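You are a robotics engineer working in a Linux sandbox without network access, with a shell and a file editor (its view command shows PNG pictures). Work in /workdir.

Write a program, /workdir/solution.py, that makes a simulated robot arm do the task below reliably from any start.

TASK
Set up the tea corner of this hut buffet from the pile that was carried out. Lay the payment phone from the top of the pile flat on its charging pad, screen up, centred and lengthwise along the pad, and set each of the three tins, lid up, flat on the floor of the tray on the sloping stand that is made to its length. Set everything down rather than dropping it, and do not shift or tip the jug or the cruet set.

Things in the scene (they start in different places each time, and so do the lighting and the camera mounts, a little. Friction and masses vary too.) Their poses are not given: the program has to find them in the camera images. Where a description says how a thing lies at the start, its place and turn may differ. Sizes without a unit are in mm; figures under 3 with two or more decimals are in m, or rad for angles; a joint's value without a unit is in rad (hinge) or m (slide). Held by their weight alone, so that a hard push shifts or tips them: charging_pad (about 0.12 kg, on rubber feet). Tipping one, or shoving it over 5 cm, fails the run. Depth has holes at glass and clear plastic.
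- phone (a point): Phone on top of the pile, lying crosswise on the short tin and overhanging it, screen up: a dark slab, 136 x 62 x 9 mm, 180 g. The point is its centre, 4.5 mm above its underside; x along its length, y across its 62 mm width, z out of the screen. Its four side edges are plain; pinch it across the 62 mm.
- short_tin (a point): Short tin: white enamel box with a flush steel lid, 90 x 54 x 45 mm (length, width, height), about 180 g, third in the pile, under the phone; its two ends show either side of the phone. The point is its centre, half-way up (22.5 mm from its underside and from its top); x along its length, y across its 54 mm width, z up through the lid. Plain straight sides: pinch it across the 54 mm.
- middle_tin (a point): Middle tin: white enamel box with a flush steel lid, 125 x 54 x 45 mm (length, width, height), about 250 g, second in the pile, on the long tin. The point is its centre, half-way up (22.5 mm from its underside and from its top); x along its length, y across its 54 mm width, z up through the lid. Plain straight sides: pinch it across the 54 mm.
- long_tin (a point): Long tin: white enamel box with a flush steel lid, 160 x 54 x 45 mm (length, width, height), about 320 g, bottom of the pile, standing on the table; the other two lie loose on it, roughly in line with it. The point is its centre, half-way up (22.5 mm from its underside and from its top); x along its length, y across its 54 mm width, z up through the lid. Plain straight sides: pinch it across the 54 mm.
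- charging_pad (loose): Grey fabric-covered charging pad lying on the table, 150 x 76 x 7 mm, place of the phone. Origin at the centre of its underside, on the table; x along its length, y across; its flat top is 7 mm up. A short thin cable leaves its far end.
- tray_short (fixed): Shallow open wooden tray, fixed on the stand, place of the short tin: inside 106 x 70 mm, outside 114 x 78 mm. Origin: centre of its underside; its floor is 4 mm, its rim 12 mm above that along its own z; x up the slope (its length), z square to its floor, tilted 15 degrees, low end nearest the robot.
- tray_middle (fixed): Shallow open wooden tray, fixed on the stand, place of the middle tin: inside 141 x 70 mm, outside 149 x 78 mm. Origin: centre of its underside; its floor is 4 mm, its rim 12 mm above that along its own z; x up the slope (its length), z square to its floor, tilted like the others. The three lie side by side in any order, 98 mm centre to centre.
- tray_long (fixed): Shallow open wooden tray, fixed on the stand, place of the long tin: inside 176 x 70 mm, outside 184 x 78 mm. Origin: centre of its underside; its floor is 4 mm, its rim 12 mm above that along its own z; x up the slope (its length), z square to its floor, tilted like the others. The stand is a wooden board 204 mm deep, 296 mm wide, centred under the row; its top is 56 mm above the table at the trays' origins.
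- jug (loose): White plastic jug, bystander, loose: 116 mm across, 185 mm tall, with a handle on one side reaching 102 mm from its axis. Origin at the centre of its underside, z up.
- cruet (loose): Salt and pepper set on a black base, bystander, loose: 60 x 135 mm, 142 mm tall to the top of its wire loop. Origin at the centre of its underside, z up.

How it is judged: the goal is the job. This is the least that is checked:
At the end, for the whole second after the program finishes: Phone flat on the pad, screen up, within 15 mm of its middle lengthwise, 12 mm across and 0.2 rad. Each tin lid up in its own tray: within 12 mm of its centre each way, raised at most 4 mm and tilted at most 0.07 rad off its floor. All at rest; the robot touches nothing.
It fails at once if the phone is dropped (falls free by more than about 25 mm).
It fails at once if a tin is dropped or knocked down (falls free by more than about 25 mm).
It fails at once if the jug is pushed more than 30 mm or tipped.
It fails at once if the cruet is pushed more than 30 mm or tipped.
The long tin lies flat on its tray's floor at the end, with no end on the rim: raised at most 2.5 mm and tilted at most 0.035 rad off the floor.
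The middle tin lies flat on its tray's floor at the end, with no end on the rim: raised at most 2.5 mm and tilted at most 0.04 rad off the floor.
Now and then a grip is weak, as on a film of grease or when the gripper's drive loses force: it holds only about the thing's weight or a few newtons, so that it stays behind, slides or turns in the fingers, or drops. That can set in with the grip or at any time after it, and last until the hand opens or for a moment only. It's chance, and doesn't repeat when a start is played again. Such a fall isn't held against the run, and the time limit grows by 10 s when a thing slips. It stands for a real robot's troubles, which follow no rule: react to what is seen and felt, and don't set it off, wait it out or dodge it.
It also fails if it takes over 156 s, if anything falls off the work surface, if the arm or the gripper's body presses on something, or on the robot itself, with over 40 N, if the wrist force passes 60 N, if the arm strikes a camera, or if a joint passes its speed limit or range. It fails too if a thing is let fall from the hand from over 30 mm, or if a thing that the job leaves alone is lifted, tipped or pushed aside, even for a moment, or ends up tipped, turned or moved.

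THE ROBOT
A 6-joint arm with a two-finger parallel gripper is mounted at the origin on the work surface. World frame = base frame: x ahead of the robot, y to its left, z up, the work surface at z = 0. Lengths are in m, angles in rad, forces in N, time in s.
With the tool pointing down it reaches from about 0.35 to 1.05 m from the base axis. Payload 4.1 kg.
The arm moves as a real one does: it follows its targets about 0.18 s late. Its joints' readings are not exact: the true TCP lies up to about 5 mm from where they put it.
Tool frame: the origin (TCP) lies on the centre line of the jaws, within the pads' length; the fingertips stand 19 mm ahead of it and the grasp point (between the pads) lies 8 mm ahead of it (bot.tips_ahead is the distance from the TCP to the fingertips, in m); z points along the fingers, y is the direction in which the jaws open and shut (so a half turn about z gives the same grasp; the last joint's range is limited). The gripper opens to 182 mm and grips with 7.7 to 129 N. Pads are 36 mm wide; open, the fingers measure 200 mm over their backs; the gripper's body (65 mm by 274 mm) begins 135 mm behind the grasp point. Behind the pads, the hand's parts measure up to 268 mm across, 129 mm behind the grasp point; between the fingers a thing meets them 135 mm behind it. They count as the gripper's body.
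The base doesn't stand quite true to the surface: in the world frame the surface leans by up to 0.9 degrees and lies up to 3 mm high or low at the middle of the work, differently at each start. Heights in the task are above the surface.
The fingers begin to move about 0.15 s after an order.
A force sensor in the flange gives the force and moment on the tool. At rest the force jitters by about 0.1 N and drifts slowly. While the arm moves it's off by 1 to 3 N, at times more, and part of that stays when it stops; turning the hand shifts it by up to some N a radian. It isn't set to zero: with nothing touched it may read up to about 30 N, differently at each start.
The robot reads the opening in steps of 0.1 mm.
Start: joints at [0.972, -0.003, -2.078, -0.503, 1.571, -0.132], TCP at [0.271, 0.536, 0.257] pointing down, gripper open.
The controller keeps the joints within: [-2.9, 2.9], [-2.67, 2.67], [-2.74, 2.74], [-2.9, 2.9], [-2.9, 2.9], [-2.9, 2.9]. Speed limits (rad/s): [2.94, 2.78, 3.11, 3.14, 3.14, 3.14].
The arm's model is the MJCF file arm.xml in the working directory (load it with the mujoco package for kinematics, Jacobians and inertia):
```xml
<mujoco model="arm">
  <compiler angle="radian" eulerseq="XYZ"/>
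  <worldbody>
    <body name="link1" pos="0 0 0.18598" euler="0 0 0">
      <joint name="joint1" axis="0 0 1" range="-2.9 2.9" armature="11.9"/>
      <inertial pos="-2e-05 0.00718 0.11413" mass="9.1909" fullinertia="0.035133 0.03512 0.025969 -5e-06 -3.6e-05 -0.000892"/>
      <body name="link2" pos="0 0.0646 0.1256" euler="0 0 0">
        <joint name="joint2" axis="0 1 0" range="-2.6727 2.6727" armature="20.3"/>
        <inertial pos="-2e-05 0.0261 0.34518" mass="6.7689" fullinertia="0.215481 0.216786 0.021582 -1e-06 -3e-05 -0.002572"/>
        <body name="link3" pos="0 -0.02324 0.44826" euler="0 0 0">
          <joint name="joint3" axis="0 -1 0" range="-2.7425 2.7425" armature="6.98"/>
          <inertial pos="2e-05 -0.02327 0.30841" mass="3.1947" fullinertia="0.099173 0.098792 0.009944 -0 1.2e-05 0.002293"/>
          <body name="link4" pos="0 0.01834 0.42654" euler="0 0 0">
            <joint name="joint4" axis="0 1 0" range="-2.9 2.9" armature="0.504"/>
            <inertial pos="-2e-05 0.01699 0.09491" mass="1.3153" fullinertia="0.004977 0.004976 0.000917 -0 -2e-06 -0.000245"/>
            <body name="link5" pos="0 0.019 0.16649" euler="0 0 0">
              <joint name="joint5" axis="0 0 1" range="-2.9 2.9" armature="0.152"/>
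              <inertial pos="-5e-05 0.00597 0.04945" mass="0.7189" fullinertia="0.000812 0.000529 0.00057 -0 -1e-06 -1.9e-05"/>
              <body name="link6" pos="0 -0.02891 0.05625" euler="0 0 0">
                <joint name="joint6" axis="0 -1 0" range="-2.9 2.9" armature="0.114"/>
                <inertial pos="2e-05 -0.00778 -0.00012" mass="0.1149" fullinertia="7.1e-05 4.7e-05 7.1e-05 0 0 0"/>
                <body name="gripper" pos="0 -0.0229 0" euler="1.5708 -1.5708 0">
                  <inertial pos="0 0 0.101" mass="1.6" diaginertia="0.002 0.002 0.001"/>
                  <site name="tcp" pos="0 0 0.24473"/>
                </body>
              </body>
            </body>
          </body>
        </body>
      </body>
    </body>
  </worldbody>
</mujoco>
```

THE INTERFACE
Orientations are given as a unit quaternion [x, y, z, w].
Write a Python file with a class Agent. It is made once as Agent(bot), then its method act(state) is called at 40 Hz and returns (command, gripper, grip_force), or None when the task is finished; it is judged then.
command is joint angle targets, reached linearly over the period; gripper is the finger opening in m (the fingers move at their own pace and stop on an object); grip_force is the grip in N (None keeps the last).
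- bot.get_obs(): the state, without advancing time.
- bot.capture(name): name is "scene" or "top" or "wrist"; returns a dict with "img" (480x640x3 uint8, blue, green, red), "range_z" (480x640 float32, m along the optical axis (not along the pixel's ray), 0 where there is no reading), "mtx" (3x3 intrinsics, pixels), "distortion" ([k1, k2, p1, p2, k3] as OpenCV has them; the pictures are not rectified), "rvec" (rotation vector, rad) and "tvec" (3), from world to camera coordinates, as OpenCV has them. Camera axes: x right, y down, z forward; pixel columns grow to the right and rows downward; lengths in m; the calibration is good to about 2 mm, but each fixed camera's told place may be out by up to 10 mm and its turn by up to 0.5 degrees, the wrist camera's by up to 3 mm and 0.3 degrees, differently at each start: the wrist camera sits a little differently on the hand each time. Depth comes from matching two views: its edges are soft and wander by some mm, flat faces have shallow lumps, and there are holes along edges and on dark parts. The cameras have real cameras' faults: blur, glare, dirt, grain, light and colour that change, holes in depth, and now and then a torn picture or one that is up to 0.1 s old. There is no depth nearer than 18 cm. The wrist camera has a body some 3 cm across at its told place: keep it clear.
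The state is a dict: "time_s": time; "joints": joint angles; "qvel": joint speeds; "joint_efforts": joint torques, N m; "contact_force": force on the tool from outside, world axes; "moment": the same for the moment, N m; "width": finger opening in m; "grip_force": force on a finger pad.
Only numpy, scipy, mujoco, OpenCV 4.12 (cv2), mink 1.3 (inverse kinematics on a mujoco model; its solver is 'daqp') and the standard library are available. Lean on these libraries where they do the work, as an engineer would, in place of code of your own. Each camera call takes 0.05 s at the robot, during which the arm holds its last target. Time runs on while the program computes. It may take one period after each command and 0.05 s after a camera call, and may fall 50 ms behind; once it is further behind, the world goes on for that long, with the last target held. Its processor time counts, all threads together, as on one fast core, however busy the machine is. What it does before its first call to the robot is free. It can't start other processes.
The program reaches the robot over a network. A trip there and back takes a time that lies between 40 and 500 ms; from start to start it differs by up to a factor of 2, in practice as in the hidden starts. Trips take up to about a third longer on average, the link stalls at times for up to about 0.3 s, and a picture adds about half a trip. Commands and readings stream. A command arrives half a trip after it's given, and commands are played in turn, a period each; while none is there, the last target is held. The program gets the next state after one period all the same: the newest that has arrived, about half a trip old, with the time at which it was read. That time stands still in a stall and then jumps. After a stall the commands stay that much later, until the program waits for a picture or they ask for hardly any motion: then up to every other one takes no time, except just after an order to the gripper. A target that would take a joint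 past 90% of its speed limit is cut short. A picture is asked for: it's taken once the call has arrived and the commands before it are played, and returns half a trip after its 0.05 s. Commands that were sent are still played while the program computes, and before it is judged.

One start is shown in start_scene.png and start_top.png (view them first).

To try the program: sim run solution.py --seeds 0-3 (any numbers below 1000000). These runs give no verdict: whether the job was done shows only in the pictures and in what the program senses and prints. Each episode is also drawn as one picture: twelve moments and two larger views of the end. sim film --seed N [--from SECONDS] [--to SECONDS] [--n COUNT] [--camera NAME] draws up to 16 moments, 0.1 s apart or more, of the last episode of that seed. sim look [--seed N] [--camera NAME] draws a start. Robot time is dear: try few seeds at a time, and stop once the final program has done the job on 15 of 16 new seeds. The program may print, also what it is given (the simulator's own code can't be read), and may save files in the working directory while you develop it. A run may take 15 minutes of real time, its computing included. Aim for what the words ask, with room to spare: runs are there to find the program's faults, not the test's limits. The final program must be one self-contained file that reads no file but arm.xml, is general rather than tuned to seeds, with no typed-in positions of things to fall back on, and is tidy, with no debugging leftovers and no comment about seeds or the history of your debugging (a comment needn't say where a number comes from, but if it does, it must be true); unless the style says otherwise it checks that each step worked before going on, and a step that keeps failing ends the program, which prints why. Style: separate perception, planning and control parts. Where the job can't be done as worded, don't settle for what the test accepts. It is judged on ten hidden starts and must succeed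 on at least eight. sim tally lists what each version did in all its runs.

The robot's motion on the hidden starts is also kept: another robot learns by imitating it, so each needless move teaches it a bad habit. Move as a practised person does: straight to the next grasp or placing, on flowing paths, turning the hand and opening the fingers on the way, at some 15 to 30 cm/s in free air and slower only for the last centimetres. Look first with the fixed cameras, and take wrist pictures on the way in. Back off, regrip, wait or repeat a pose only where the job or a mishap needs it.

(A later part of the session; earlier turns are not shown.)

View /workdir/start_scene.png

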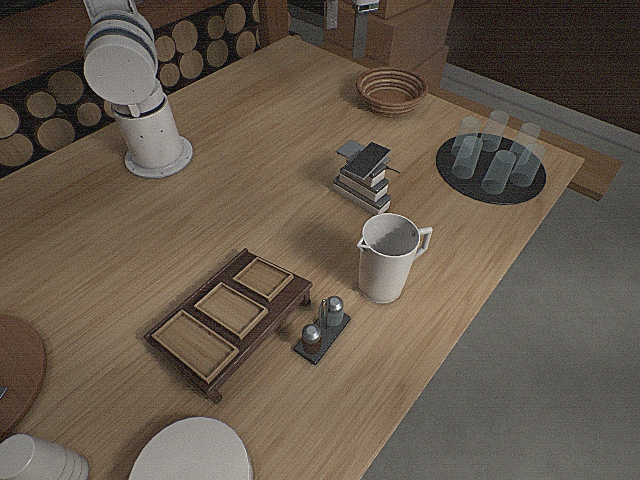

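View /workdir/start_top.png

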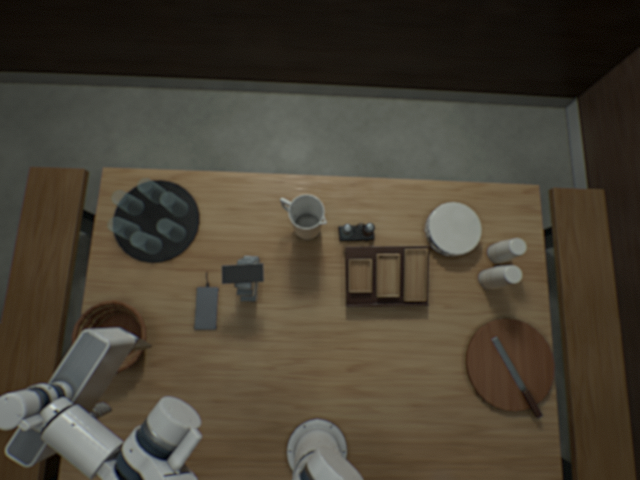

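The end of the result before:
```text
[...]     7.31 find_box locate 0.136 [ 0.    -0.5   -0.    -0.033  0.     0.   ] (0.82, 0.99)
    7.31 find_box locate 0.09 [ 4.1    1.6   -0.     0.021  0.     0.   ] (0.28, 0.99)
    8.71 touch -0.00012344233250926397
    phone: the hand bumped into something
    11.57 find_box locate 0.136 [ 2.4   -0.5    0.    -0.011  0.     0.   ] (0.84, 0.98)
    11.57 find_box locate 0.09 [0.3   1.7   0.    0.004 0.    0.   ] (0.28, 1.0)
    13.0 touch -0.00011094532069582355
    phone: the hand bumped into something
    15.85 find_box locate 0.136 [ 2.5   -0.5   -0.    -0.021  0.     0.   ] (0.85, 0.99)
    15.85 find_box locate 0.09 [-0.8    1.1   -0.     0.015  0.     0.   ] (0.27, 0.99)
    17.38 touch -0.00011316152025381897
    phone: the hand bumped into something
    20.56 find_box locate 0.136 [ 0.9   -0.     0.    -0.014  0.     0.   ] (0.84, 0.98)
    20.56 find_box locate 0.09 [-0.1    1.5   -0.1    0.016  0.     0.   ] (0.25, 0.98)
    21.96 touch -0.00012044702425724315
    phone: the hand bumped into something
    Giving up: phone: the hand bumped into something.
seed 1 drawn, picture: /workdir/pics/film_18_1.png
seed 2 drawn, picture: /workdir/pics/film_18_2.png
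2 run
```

```bash
cd /workdir; cat > tl.py <<'E'
import pickle,sys,numpy as np, solution as S
np.set_printoptions(precision=1,suppress=True,linewidth=200)
L=pickle.load(open(f'data/r{sys.argv[1]}.pkl','rb')); K=S.Kinematics(.019); f0=L['t'][0][0]['contact_force']
for st,c,T in L['t'][::int(sys.argv[4]) if len(sys.argv)>4 else 1]:
    if float(sys.argv[2])<=st['time_s']<=float(sys.argv[3]):
        print('%.3f'%st['time_s'],T[:3,3]*1e3,K.forward(st['joints'])[:3,3]*1e3,st['contact_force']-f0,'w %.1f'%(st['width']*1e3),c and round(c[1],3),'g %.1f'%st['grip_force'])
E
python tl.py 1 3.5 5.2; python tl.py 2 3.9 5.5
```

```text
3.517 [455.1 240.8 136.9] [456.7 237.7 150.1] [-7.7 -0.9 -0.4] w 80.0 0.08 g 0.0
3.542 [455.1 240.8 136.6] [456.5 237.7 147.5] [-7.4 -1.1 -1.5] w 80.0 0.08 g 0.0
3.567 [455.1 240.8 136.4] [456.4 237.6 145.3] [-7.2 -1.1 -1.5] w 80.0 0.08 g 0.0
3.592 [455.1 240.8 136.1] [456.3 237.6 143.4] [-6.6 -0.8 -1.3] w 80.0 0.08 g 0.0
3.617 [455.1 240.8 135.9] [456.3 237.6 141.8] [-6.3 -1.  -1.1] w 80.0 0.08 g 0.0
3.642 [455.1 240.8 135.6] [456.2 237.6 140.5] [-6.  -1.1 -1.1] w 80.0 0.08 g 0.0
3.667 [455.1 240.8 135.4] [456.2 237.6 139.6] [-7.  -0.8 -0.6] w 80.0 0.08 g 0.0
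3.692 [455.1 240.8 135.1] [456.3 237.6 138.8] [-7.  -1.3 -0.5] w 80.0 0.08 g 0.0
3.717 [455.1 240.8 134.9] [456.4 237.6 138.3] [-6.8 -1.1 -0.1] w 80.0 0.08 g 0.0
3.742 [455.  240.8 134.6] [456.5 237.7 137.9] [-6.4 -0.7  0.1] w 80.0 0.08 g 0.0
3.767 [455.  240.8 134.4] [456.7 237.7 137.6] [-6.8 -0.6 -0.4] w 80.0 0.08 g 0.0
3.792 [455.  240.8 134.1] [456.8 237.8 137.4] [-6.5 -0.5 -0. ] w 80.0 0.08 g 0.0
3.817 [455.  240.8 133.9] [456.9 237.8 137.2] [-6.2 -0.9 -0.1] w 80.0 0.08 g 0.0
3.842 [455.  240.8 133.6] [457.  237.9 137.1] [-6.8 -0.8  0.3] w 80.0 0.08 g 0.0
3.867 [455.  240.8 133.4] [457.1 237.9 136.8] [-6.9 -0.6 -0. ] w 80.0 0.08 g 0.0
3.892 [455.  240.8 133.1] [457.1 237.9 136.6] [-6.4 -1.7  0.4] w 80.0 0.08 g 0.0
3.917 [455.  240.8 132.9] [457.1 238.1 136.4] [-7.1 -0.5  0.3] w 80.0 0.08 g 0.0
3.942 [455.  240.8 132.7] [457.  238.3 136.1] [-6.8 -1.1 -0.1] w 80.0 0.08 g 0.0
3.967 [455.  240.8 132.5] [456.8 238.5 135.8] [-6.5 -1.   0. ] w 80.0 0.08 g 0.0
3.992 [455.  240.8 132.3] [456.6 238.8 135.5] [-7.1 -0.9  0.4] w 80.0 0.08 g 0.0
4.017 [455.  240.8 132.1] [456.5 239.  135.2] [-6.9 -0.9  0.2] w 80.0 0.08 g 0.0
4.042 [455.  240.8 132. ] [456.3 239.2 134.9] [-7.  -0.5  0.4] w 80.0 0.08 g 0.0
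4.067 [455.  240.8 131.8] [456.2 239.4 134.6] [-7.1 -3.4  7.5] w 80.0 0.08 g 4.2
4.092 [455.  240.8 132.8] [456.4 239.7 134.6] [-8.4 -3.  11.1] w 80.0 0.08 g 5.7
4.117 [455.  240.8 133.8] [456.6 239.9 134.6] [-7.9 -3.1 11. ] w 80.0 0.08 g 5.2
4.142 [455.1 240.8 134.8] [456.8 240.1 134.6] [-8.4 -3.3 12.4] w 80.0 0.08 g 6.1
4.167 [455.1 240.8 135.8] [457.  240.3 134.6] [-9.1 -3.6 13.6] w 80.0 0.08 g 6.8
4.192 [455.1 240.8 135.8] [457.1 240.4 134.6] [-9.3 -3.8 15.1] w 80.0 0.0 g 7.4
4.217 [455.1 240.8 135.8] [457.2 240.5 134.6] [-9.2 -4.  16.3] w 80.0 0.0 g 8.0
4.242 [455.1 240.8 135.8] [457.3 240.5 134.5] [-9.1 -4.  16.8] w 80.0 0.0 g 8.3
4.267 [455.1 240.8 135.8] [457.3 240.5 134.6] [-9.1 -4.6 16.6] w 80.0 0.0 g 8.3
4.292 [455.1 240.8 135.8] [457.3 240.5 134.5] [-9.1 -4.5 16.4] w 80.0 0.0 g 8.2
4.317 [455.1 240.8 135.8] [457.2 240.5 134.6] [-9.  -4.7 16.7] w 80.0 0.0 g 8.2
4.342 [455.1 240.8 135.8] [457.2 240.5 134.6] [-8.9 -4.7 16.3] w 80.0 0.0 g 8.2
4.367 [455.1 240.8 135.8] [457.2 240.5 134.5] [-9.  -4.8 16.7] w 80.0 0.0 g 8.2
4.392 [455.1 240.8 135.8] [457.3 240.5 134.6] [-9.2 -4.7 16.5] w 80.0 0.0 g 8.2
4.417 [455.1 240.8 135.8] [457.3 240.5 134.6] [-6.7 -6.3 17.2] w 79.1 0.0 g 8.9
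4.442 [455.1 240.8 135.8] [457.3 240.6 134.6] [-6.9 -0.9 19.4] w 76.1 0.0 g 9.6
4.467 [455.1 240.8 135.8] [457.3 240.8 134.7] [-6.5  0.8 19.9] w 71.7 0.0 g 10.0
4.492 [455.1 240.8 135.8] [457.3 240.8 134.7] [-6.5 -0.4 20.6] w 66.5 0.0 g 10.6
4.517 [455.1 240.8 135.8] [457.2 240.9 134.6] [-5.6  4.3 19.7] w 61.8 0.0 g 41.3
4.542 [455.1 240.8 135.8] [457.2 240.9 134.7] [-5.8  0.4 19.5] w 61.8 0.0 g 38.1
4.567 [455.1 240.8 135.9] [457.2 240.9 134.6] [-5.7  0.5 19.5] w 61.8 0.0 g 38.1
4.592 [455.1 240.8 136. ] [457.2 240.9 134.7] [-5.7  0.4 19.2] w 61.8 0.0 g 38.1
4.617 [455.1 240.8 136.3] [457.2 240.8 134.7] [-6.6 -1.1 20.6] w 61.8 0.0 g 28.0
4.642 [455.1 240.8 136.9] [457.3 240.8 134.7] [-6.7 -1.1 20.9] w 62.0 0.0 g 21.4
4.667 [455.1 240.8 137.8] [457.3 240.8 134.7] [-6.6 -1.1 20.2] w 62.0 0.0 g 18.7
4.692 [455.1 240.8 139.1] [457.2 240.8 134.7] [-5.9 -0.9 15.8] w 62.0 0.0 g 15.5
4.717 [455.2 240.9 140.8] [457.2 240.8 134.7] [-6.  -0.7 11.9] w 62.0 0.0 g 13.6
4.742 [455.2 240.9 143.1] [457.1 240.8 134.7] [-5.2 -1.  11.7] w 62.0 0.0 g 13.8
4.767 [455.2 240.9 145.8] [457.  240.7 134.7] [-5.4 -0.3 13.9] w 62.0 0.0 g 15.2
4.792 [455.3 240.9 149.1] [456.9 240.7 134.7] [-5.7 -0.8 13.6] w 62.0 0.0 g 15.0
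4.817 [455.4 240.9 152.8] [456.6 240.6 134.7] [-5.2 -0.4 12.4] w 62.0 0.0 g 14.7
4.842 [455.4 241.  156.8] [456.1 240.5 134.7] [-5.  -0.7 11.3] w 62.0 0.0 g 14.3
4.867 [455.6 241.3 161.1] [455.5 240.2 134.7] [-4.8 -0.7  9.1] w 62.0 0.0 g 13.8
4.892 [455.7 241.9 165.5] [454.6 239.9 134.8] [-5.1 -0.5  6.2] w 62.0 0.0 g 13.3
4.917 [456.  242.9 169.8] [453.4 239.5 134.8] [-5.4 -0.5  2.9] w 62.0 0.0 g 13.2
4.942 [456.  242.9 169.8] [452.  239.1 135. ] [-5.9 -0.9 -1.5] w 62.0 0.0 g 12.8
4.967 [456.  242.8 169.6] [450.6 238.5 135.6] [-7.  -2.  -3.2] w 62.0 0.0 g 14.1
4.992 [456.  242.8 169.3] [449.5 238.2 136.9] [-7.7 -1.8 -3.5] w 61.8 0.0 g 14.7
5.017 [455.9 242.8 168.7] [449.1 238.  139. ] [-7.5 -1.6 -3. ] w 61.8 0.0 g 14.9
5.042 [455.9 242.7 167.8] [449.1 238.  141.8] [-7.6 -1.6 -2.9] w 61.6 0.0 g 14.7
5.067 [455.9 242.7 166.6] [449.5 238.4 145.3] [-7.1 -2.8 -0.8] w 52.7 0.0 g 0.0
5.092 [455.8 242.6 164.8] [450.4 239.  149. ] [-7.4 -0.6  0.2] w 40.1 0.0 g 0.0
5.117 [455.8 242.4 162.6] [451.4 239.6 152.6] [-6.3 -1.2  1.1] w 27.6 0.0 g 0.0
5.142 [455.7 242.3 160.1] [452.4 240.2 155.8] [-6.1 -1.3  1.6] w 16.5 0.0 g 0.0
5.167 [455.6 242.1 157.3] [453.2 240.7 158.6] [-6.9 -1.   1.4] w 9.7 0.0 g 0.0
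5.192 [455.6 241.9 154.4] [453.9 241.1 160.8] [-6.6 -1.1  2.2] w 5.8 0.0 g 0.0
3.908 [514.8 276.1 136.8] [520.2 275.9 159.8] [-4.  -0.5  0.4] w 80.0 0.08 g 0.0
3.933 [514.8 276.1 136.5] [520.2 275.7 156.7] [-3.5 -0.8 -0.1] w 80.0 0.08 g 0.0
3.950 [514.8 276.1 136.2] [520.2 275.6 154.7] [-3.5 -0.8  0. ] w 80.0 0.08 g 0.0
3.975 [514.8 276.1 135.9] [520.1 275.4 152.1] [-3.8 -0.7 -0.2] w 80.0 0.08 g 0.0
4.000 [514.8 276.1 135.7] [519.9 275.4 149.6] [-3.1 -0.7 -0.2] w 80.0 0.08 g 0.0
4.033 [514.8 276.1 135.4] [519.3 275.7 146.7] [-3.1 -1.1 -0.8] w 80.0 0.08 g 0.0
4.058 [514.8 276.1 135.2] [518.9 275.7 144.9] [-3.  -1.  -0.9] w 80.0 0.08 g 0.0
4.083 [514.8 276.1 134.9] [518.4 275.7 143.2] [-3.6 -1.6 -0.4] w 80.0 0.08 g 0.0
4.108 [514.8 276.1 134.7] [518.  275.6 141.8] [-4.2 -0.9 -0.1] w 80.0 0.08 g 0.0
4.133 [514.8 276.1 134.4] [517.6 275.6 140.7] [-4.4 -1.2 -0.1] w 80.0 0.08 g 0.0
4.158 [514.8 276.1 134.2] [517.3 275.5 139.8] [-5.1 -0.9  0.3] w 80.0 0.08 g 0.0
4.183 [514.8 276.1 133.9] [517.  275.5 139.1] [-4.8 -0.9  0.4] w 80.0 0.08 g 0.0
4.208 [514.8 276.1 133.7] [516.8 275.5 138.5] [-4.4 -0.7  0.5] w 80.0 0.08 g 0.0
4.225 [514.8 276.1 133.4] [516.8 275.5 138.2] [-4.  -0.8  0.2] w 80.0 0.08 g 0.0
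4.258 [514.8 276.1 133.2] [516.6 275.5 137.7] [-3.8 -1.2  0.5] w 80.0 0.08 g 0.0
4.283 [514.8 276.1 132.9] [516.6 275.6 137.4] [-3.7 -0.8  0.7] w 80.0 0.08 g 0.0
4.308 [514.8 276.1 132.7] [516.5 275.6 137.1] [-3.9 -1.1  0.5] w 80.0 0.08 g 0.0
4.333 [514.8 276.1 132.4] [516.4 275.6 136.8] [-3.5 -1.   0.5] w 80.0 0.08 g 0.0
4.358 [514.8 276.1 132.2] [516.4 275.6 136.5] [-4.  -1.1  0.4] w 80.0 0.08 g 0.0
4.383 [514.8 276.1 132. ] [516.3 275.6 136.1] [-3.8 -1.   0.7] w 80.0 0.08 g 0.0
4.408 [514.8 276.1 131.8] [516.2 275.6 135.8] [-3.9 -1.   0.8] w 80.0 0.08 g 0.0
4.433 [514.8 276.1 131.7] [516.1 275.6 135.4] [-3.8 -1.   0.6] w 80.0 0.08 g 0.0
4.450 [514.8 276.1 131.5] [516.  275.5 135.2] [-3.7 -0.6  0.7] w 80.0 0.08 g 0.0
4.483 [514.8 276.1 131.4] [515.9 275.5 134.7] [-4.5 -1.1  4.2] w 80.0 0.08 g 2.7
4.508 [514.8 276.1 132.5] [516.1 275.6 134.7] [-6.2 -1.8 10. ] w 80.0 0.08 g 4.7
4.525 [514.8 276.1 133.6] [516.3 275.7 134.7] [-5.6 -1.8 10. ] w 80.0 0.08 g 4.7
4.558 [514.8 276.1 134.8] [516.6 275.9 134.6] [-5.9 -1.9 11.5] w 80.0 0.08 g 5.4
4.583 [514.8 276.1 135.9] [516.8 275.9 134.6] [-6.3 -1.9 13.3] w 80.0 0.08 g 6.2
4.608 [514.8 276.1 135.9] [517.  276.  134.6] [-6.4 -2.5 14.4] w 80.0 0.0 g 6.8
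4.633 [514.8 276.1 135.9] [517.2 276.  134.6] [-6.4 -2.2 15.3] w 80.0 0.0 g 7.4
4.658 [514.8 276.1 135.9] [517.3 276.1 134.6] [-6.5 -2.2 16.8] w 80.0 0.0 g 8.1
4.683 [514.8 276.1 135.9] [517.3 276.1 134.6] [-6.6 -2.6 16.5] w 80.0 0.0 g 8.1
4.708 [514.8 276.1 135.9] [517.3 276.1 134.6] [-6.8 -2.3 16.8] w 80.0 0.0 g 8.2
4.733 [514.8 276.1 135.9] [517.3 276.1 134.6] [-6.5 -2.2 16.9] w 80.0 0.0 g 8.1
4.758 [514.8 276.1 135.9] [517.3 276.1 134.6] [-6.6 -2.6 16.6] w 80.0 0.0 g 8.1
4.775 [514.8 276.1 135.9] [517.3 276.1 134.6] [-6.1 -2.4 16.6] w 80.0 0.0 g 8.1
4.808 [514.8 276.1 135.9] [517.3 276.1 134.6] [-6.7 -2.  16.3] w 80.0 0.0 g 8.1
4.825 [514.8 276.1 135.9] [517.3 276.1 134.6] [-6.6 -2.3 16.4] w 80.0 0.0 g 8.1
4.858 [514.8 276.1 135.9] [517.3 276.1 134.6] [-6.6 -4.1 17.9] w 79.1 0.0 g 9.3
4.883 [514.8 276.1 135.9] [517.4 276.1 134.6] [-6.4 -4.2 19. ] w 76.1 0.0 g 9.5
4.908 [514.8 276.1 135.9] [517.4 276.1 134.6] [-6.3 -3.8 18.9] w 71.7 0.0 g 9.7
4.933 [514.8 276.1 135.9] [517.4 276.1 134.6] [-6.  -3.6 19.3] w 66.5 0.0 g 9.6
4.958 [514.8 276.1 135.9] [517.4 276.1 134.6] [-5.  -4.1 18.4] w 62.0 0.0 g 29.0
4.983 [514.8 276.1 135.9] [517.4 276.1 134.6] [-5.  -3.3 17.9] w 62.0 0.0 g 26.4
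5.008 [514.8 276.1 135.9] [517.4 276.1 134.6] [-5.  -3.4 18.4] w 62.0 0.0 g 26.4
5.033 [514.8 276.1 136.1] [517.4 276.1 134.6] [-5.6 -3.1 18.3] w 62.0 0.0 g 26.5
5.050 [514.8 276.1 136.4] [517.4 276.1 134.6] [-5.3 -3.2 18.9] w 62.0 0.0 g 26.5
5.083 [514.8 276.1 137. ] [517.4 276.1 134.6] [-5.  -3.4 18.5] w 62.0 0.0 g 26.5
5.108 [514.8 276.1 137.9] [517.4 276.1 134.6] [-5.  -3.4 18.5] w 62.0 0.0 g 26.5
5.125 [514.8 276.1 139.2] [517.4 276.1 134.6] [-4.9 -3.4 18.7] w 62.0 0.0 g 26.5
5.150 [514.8 276.1 140.9] [517.4 276.1 134.6] [-5.2 -3.3 18.6] w 62.0 0.0 g 26.5
5.183 [514.8 276.1 143.1] [517.4 276.1 134.6] [-4.5 -2.9 16.9] w 62.0 0.0 g 26.1
5.208 [514.8 276.1 145.9] [517.3 276.  134.6] [-2.6 -2.3 12.9] w 62.0 0.0 g 25.1
5.233 [514.8 276.1 149.1] [517.2 276.  134.7] [-1.8 -0.5 12.9] w 62.0 0.0 g 26.1
5.258 [514.8 276.  152.8] [517.  276.  134.7] [-1.6 -0.  11.7] w 62.0 0.0 g 25.2
5.283 [514.9 275.9 156.9] [516.7 275.9 134.7] [-2.1 -0.2 10.4] w 62.0 0.0 g 24.3
5.300 [515.  275.6 161.2] [516.5 275.8 134.7] [-2.2  0.2  8.4] w 62.0 0.0 g 24.5
5.333 [515.3 275.  165.6] [515.7 275.5 134.8] [-2.2 -0.1  5.8] w 62.0 0.0 g 25.1
5.350 [515.7 274.1 169.9] [515.2 275.3 134.8] [-2.5 -0.1  4.4] w 62.0 0.0 g 24.4
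5.383 [516.2 272.8 174. ] [513.9 274.8 135. ] [-3.  -0.2 -0.6] w 62.0 0.0 g 22.6
5.408 [516.2 272.8 173.9] [512.5 274.3 135.2] [-3.7  0.3 -2.1] w 62.0 0.0 g 21.9
5.433 [516.2 272.8 173.8] [510.9 273.7 135.7] [-4.7 -0.4 -3.9] w 62.0 0.0 g 21.9
5.458 [516.2 272.8 173.5] [509.6 273.3 136.9] [-5.  -1.4 -5.1] w 62.0 0.0 g 21.9
5.475 [516.2 272.9 172.9] [509.1 273.1 138.2] [-4.8 -1.7 -5.1] w 62.0 0.0 g 21.9
5.500 [516.2 272.9 172. ] [508.8 273.  141. ] [-5.9 -1.4 -4.4] w 62.0 0.0 g 21.9
```

```bash
cd /workdir; cat > id.py <<'E'
import pickle,sys,numpy as np
np.set_printoptions(precision=4,suppress=True,linewidth=200)
import cv2
def plot(series,W=1800,H=170):
    ims=[]
    for t,ys,lim in series:
        im=np.full((H,W,3),255,'u1'); cv2.line(im,(0,H//2),(W,H//2),(180,180,180)); cv2.line(im,(0,0),(W,0),(0,0,0))
        for y,c in zip(ys,((0,0,255),(255,0,0),(0,150,0))):
            p=np.c_[(t-t[0])/(t[-1]-t[0])*W,H/2-np.clip(y/lim,-1,1)*H/2].astype(np.int32); cv2.polylines(im,[p],False,c)
        cv2.putText(im,f'+-{lim}',(2,14),0,.5,(0,0,0)); ims.append(im)
    cv2.imwrite('m.png',np.vstack(ims))
if __name__=='__main__':
  D,log=pickle.load(open('data/p1.pkl','rb')); L=pickle.load(open('data/r2.pkl','rb'))
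  ser=[]
  for lg in ([(a,b) for a,b in log[1:-1]],[(a,b) for a,b,_ in L['t'][1:160]]):
    t=np.array([s['time_s'] for s,c in lg]); q=np.array([s['joints'] for s,c in lg]); c=np.array([c[0] for s,c in lg]); v=np.array([s['qvel'] for s,c in lg]); tau=np.array([s['joint_efforts'] for s,c in lg])
    for j in range(6):
        best=min((np.std(np.interp(t-d,t,c[:,j])-q[:,j]),d) for d in np.arange(.1,.5,.005)); print(j,best)
    d=min((np.std(np.interp(t-d,t,c[:,5])-q[:,5]),d) for d in np.arange(.1,.5,.005))[1]
    for j in range(4):
        ser.append((t,[np.interp(t-d,t,c[:,j])-q[:,j],v[:,j]/50,(tau[:,j]-tau[0,j])/3000],.012))
  plot(ser)
E
python id.py
```

View /workdir/m.png

```text
0 (np.float64(0.007394587722974766), np.float64(0.27000000000000013))
1 (np.float64(0.002150708222726869), np.float64(0.27000000000000013))
2 (np.float64(0.0033076449463418723), np.float64(0.40000000000000024))
3 (np.float64(0.002772679309955449), np.float64(0.29000000000000015))
4 (np.float64(1.8742974172809655e-05), np.float64(0.2600000000000001))
5 (np.float64(0.004703492742473957), np.float64(0.2600000000000001))
0 (np.float64(0.0015232206687511992), np.float64(0.28000000000000014))
1 (np.float64(0.00277375788638042), np.float64(0.28000000000000014))
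2 (np.float64(0.0032045998467299256), np.float64(0.3200000000000002))
3 (np.float64(0.0028530434290274876), np.float64(0.27000000000000013))
4 (np.float64(0.0007715475784312606), np.float64(0.49500000000000033))
5 (np.float64(0.006675175489334639), np.float64(0.28000000000000014))
```

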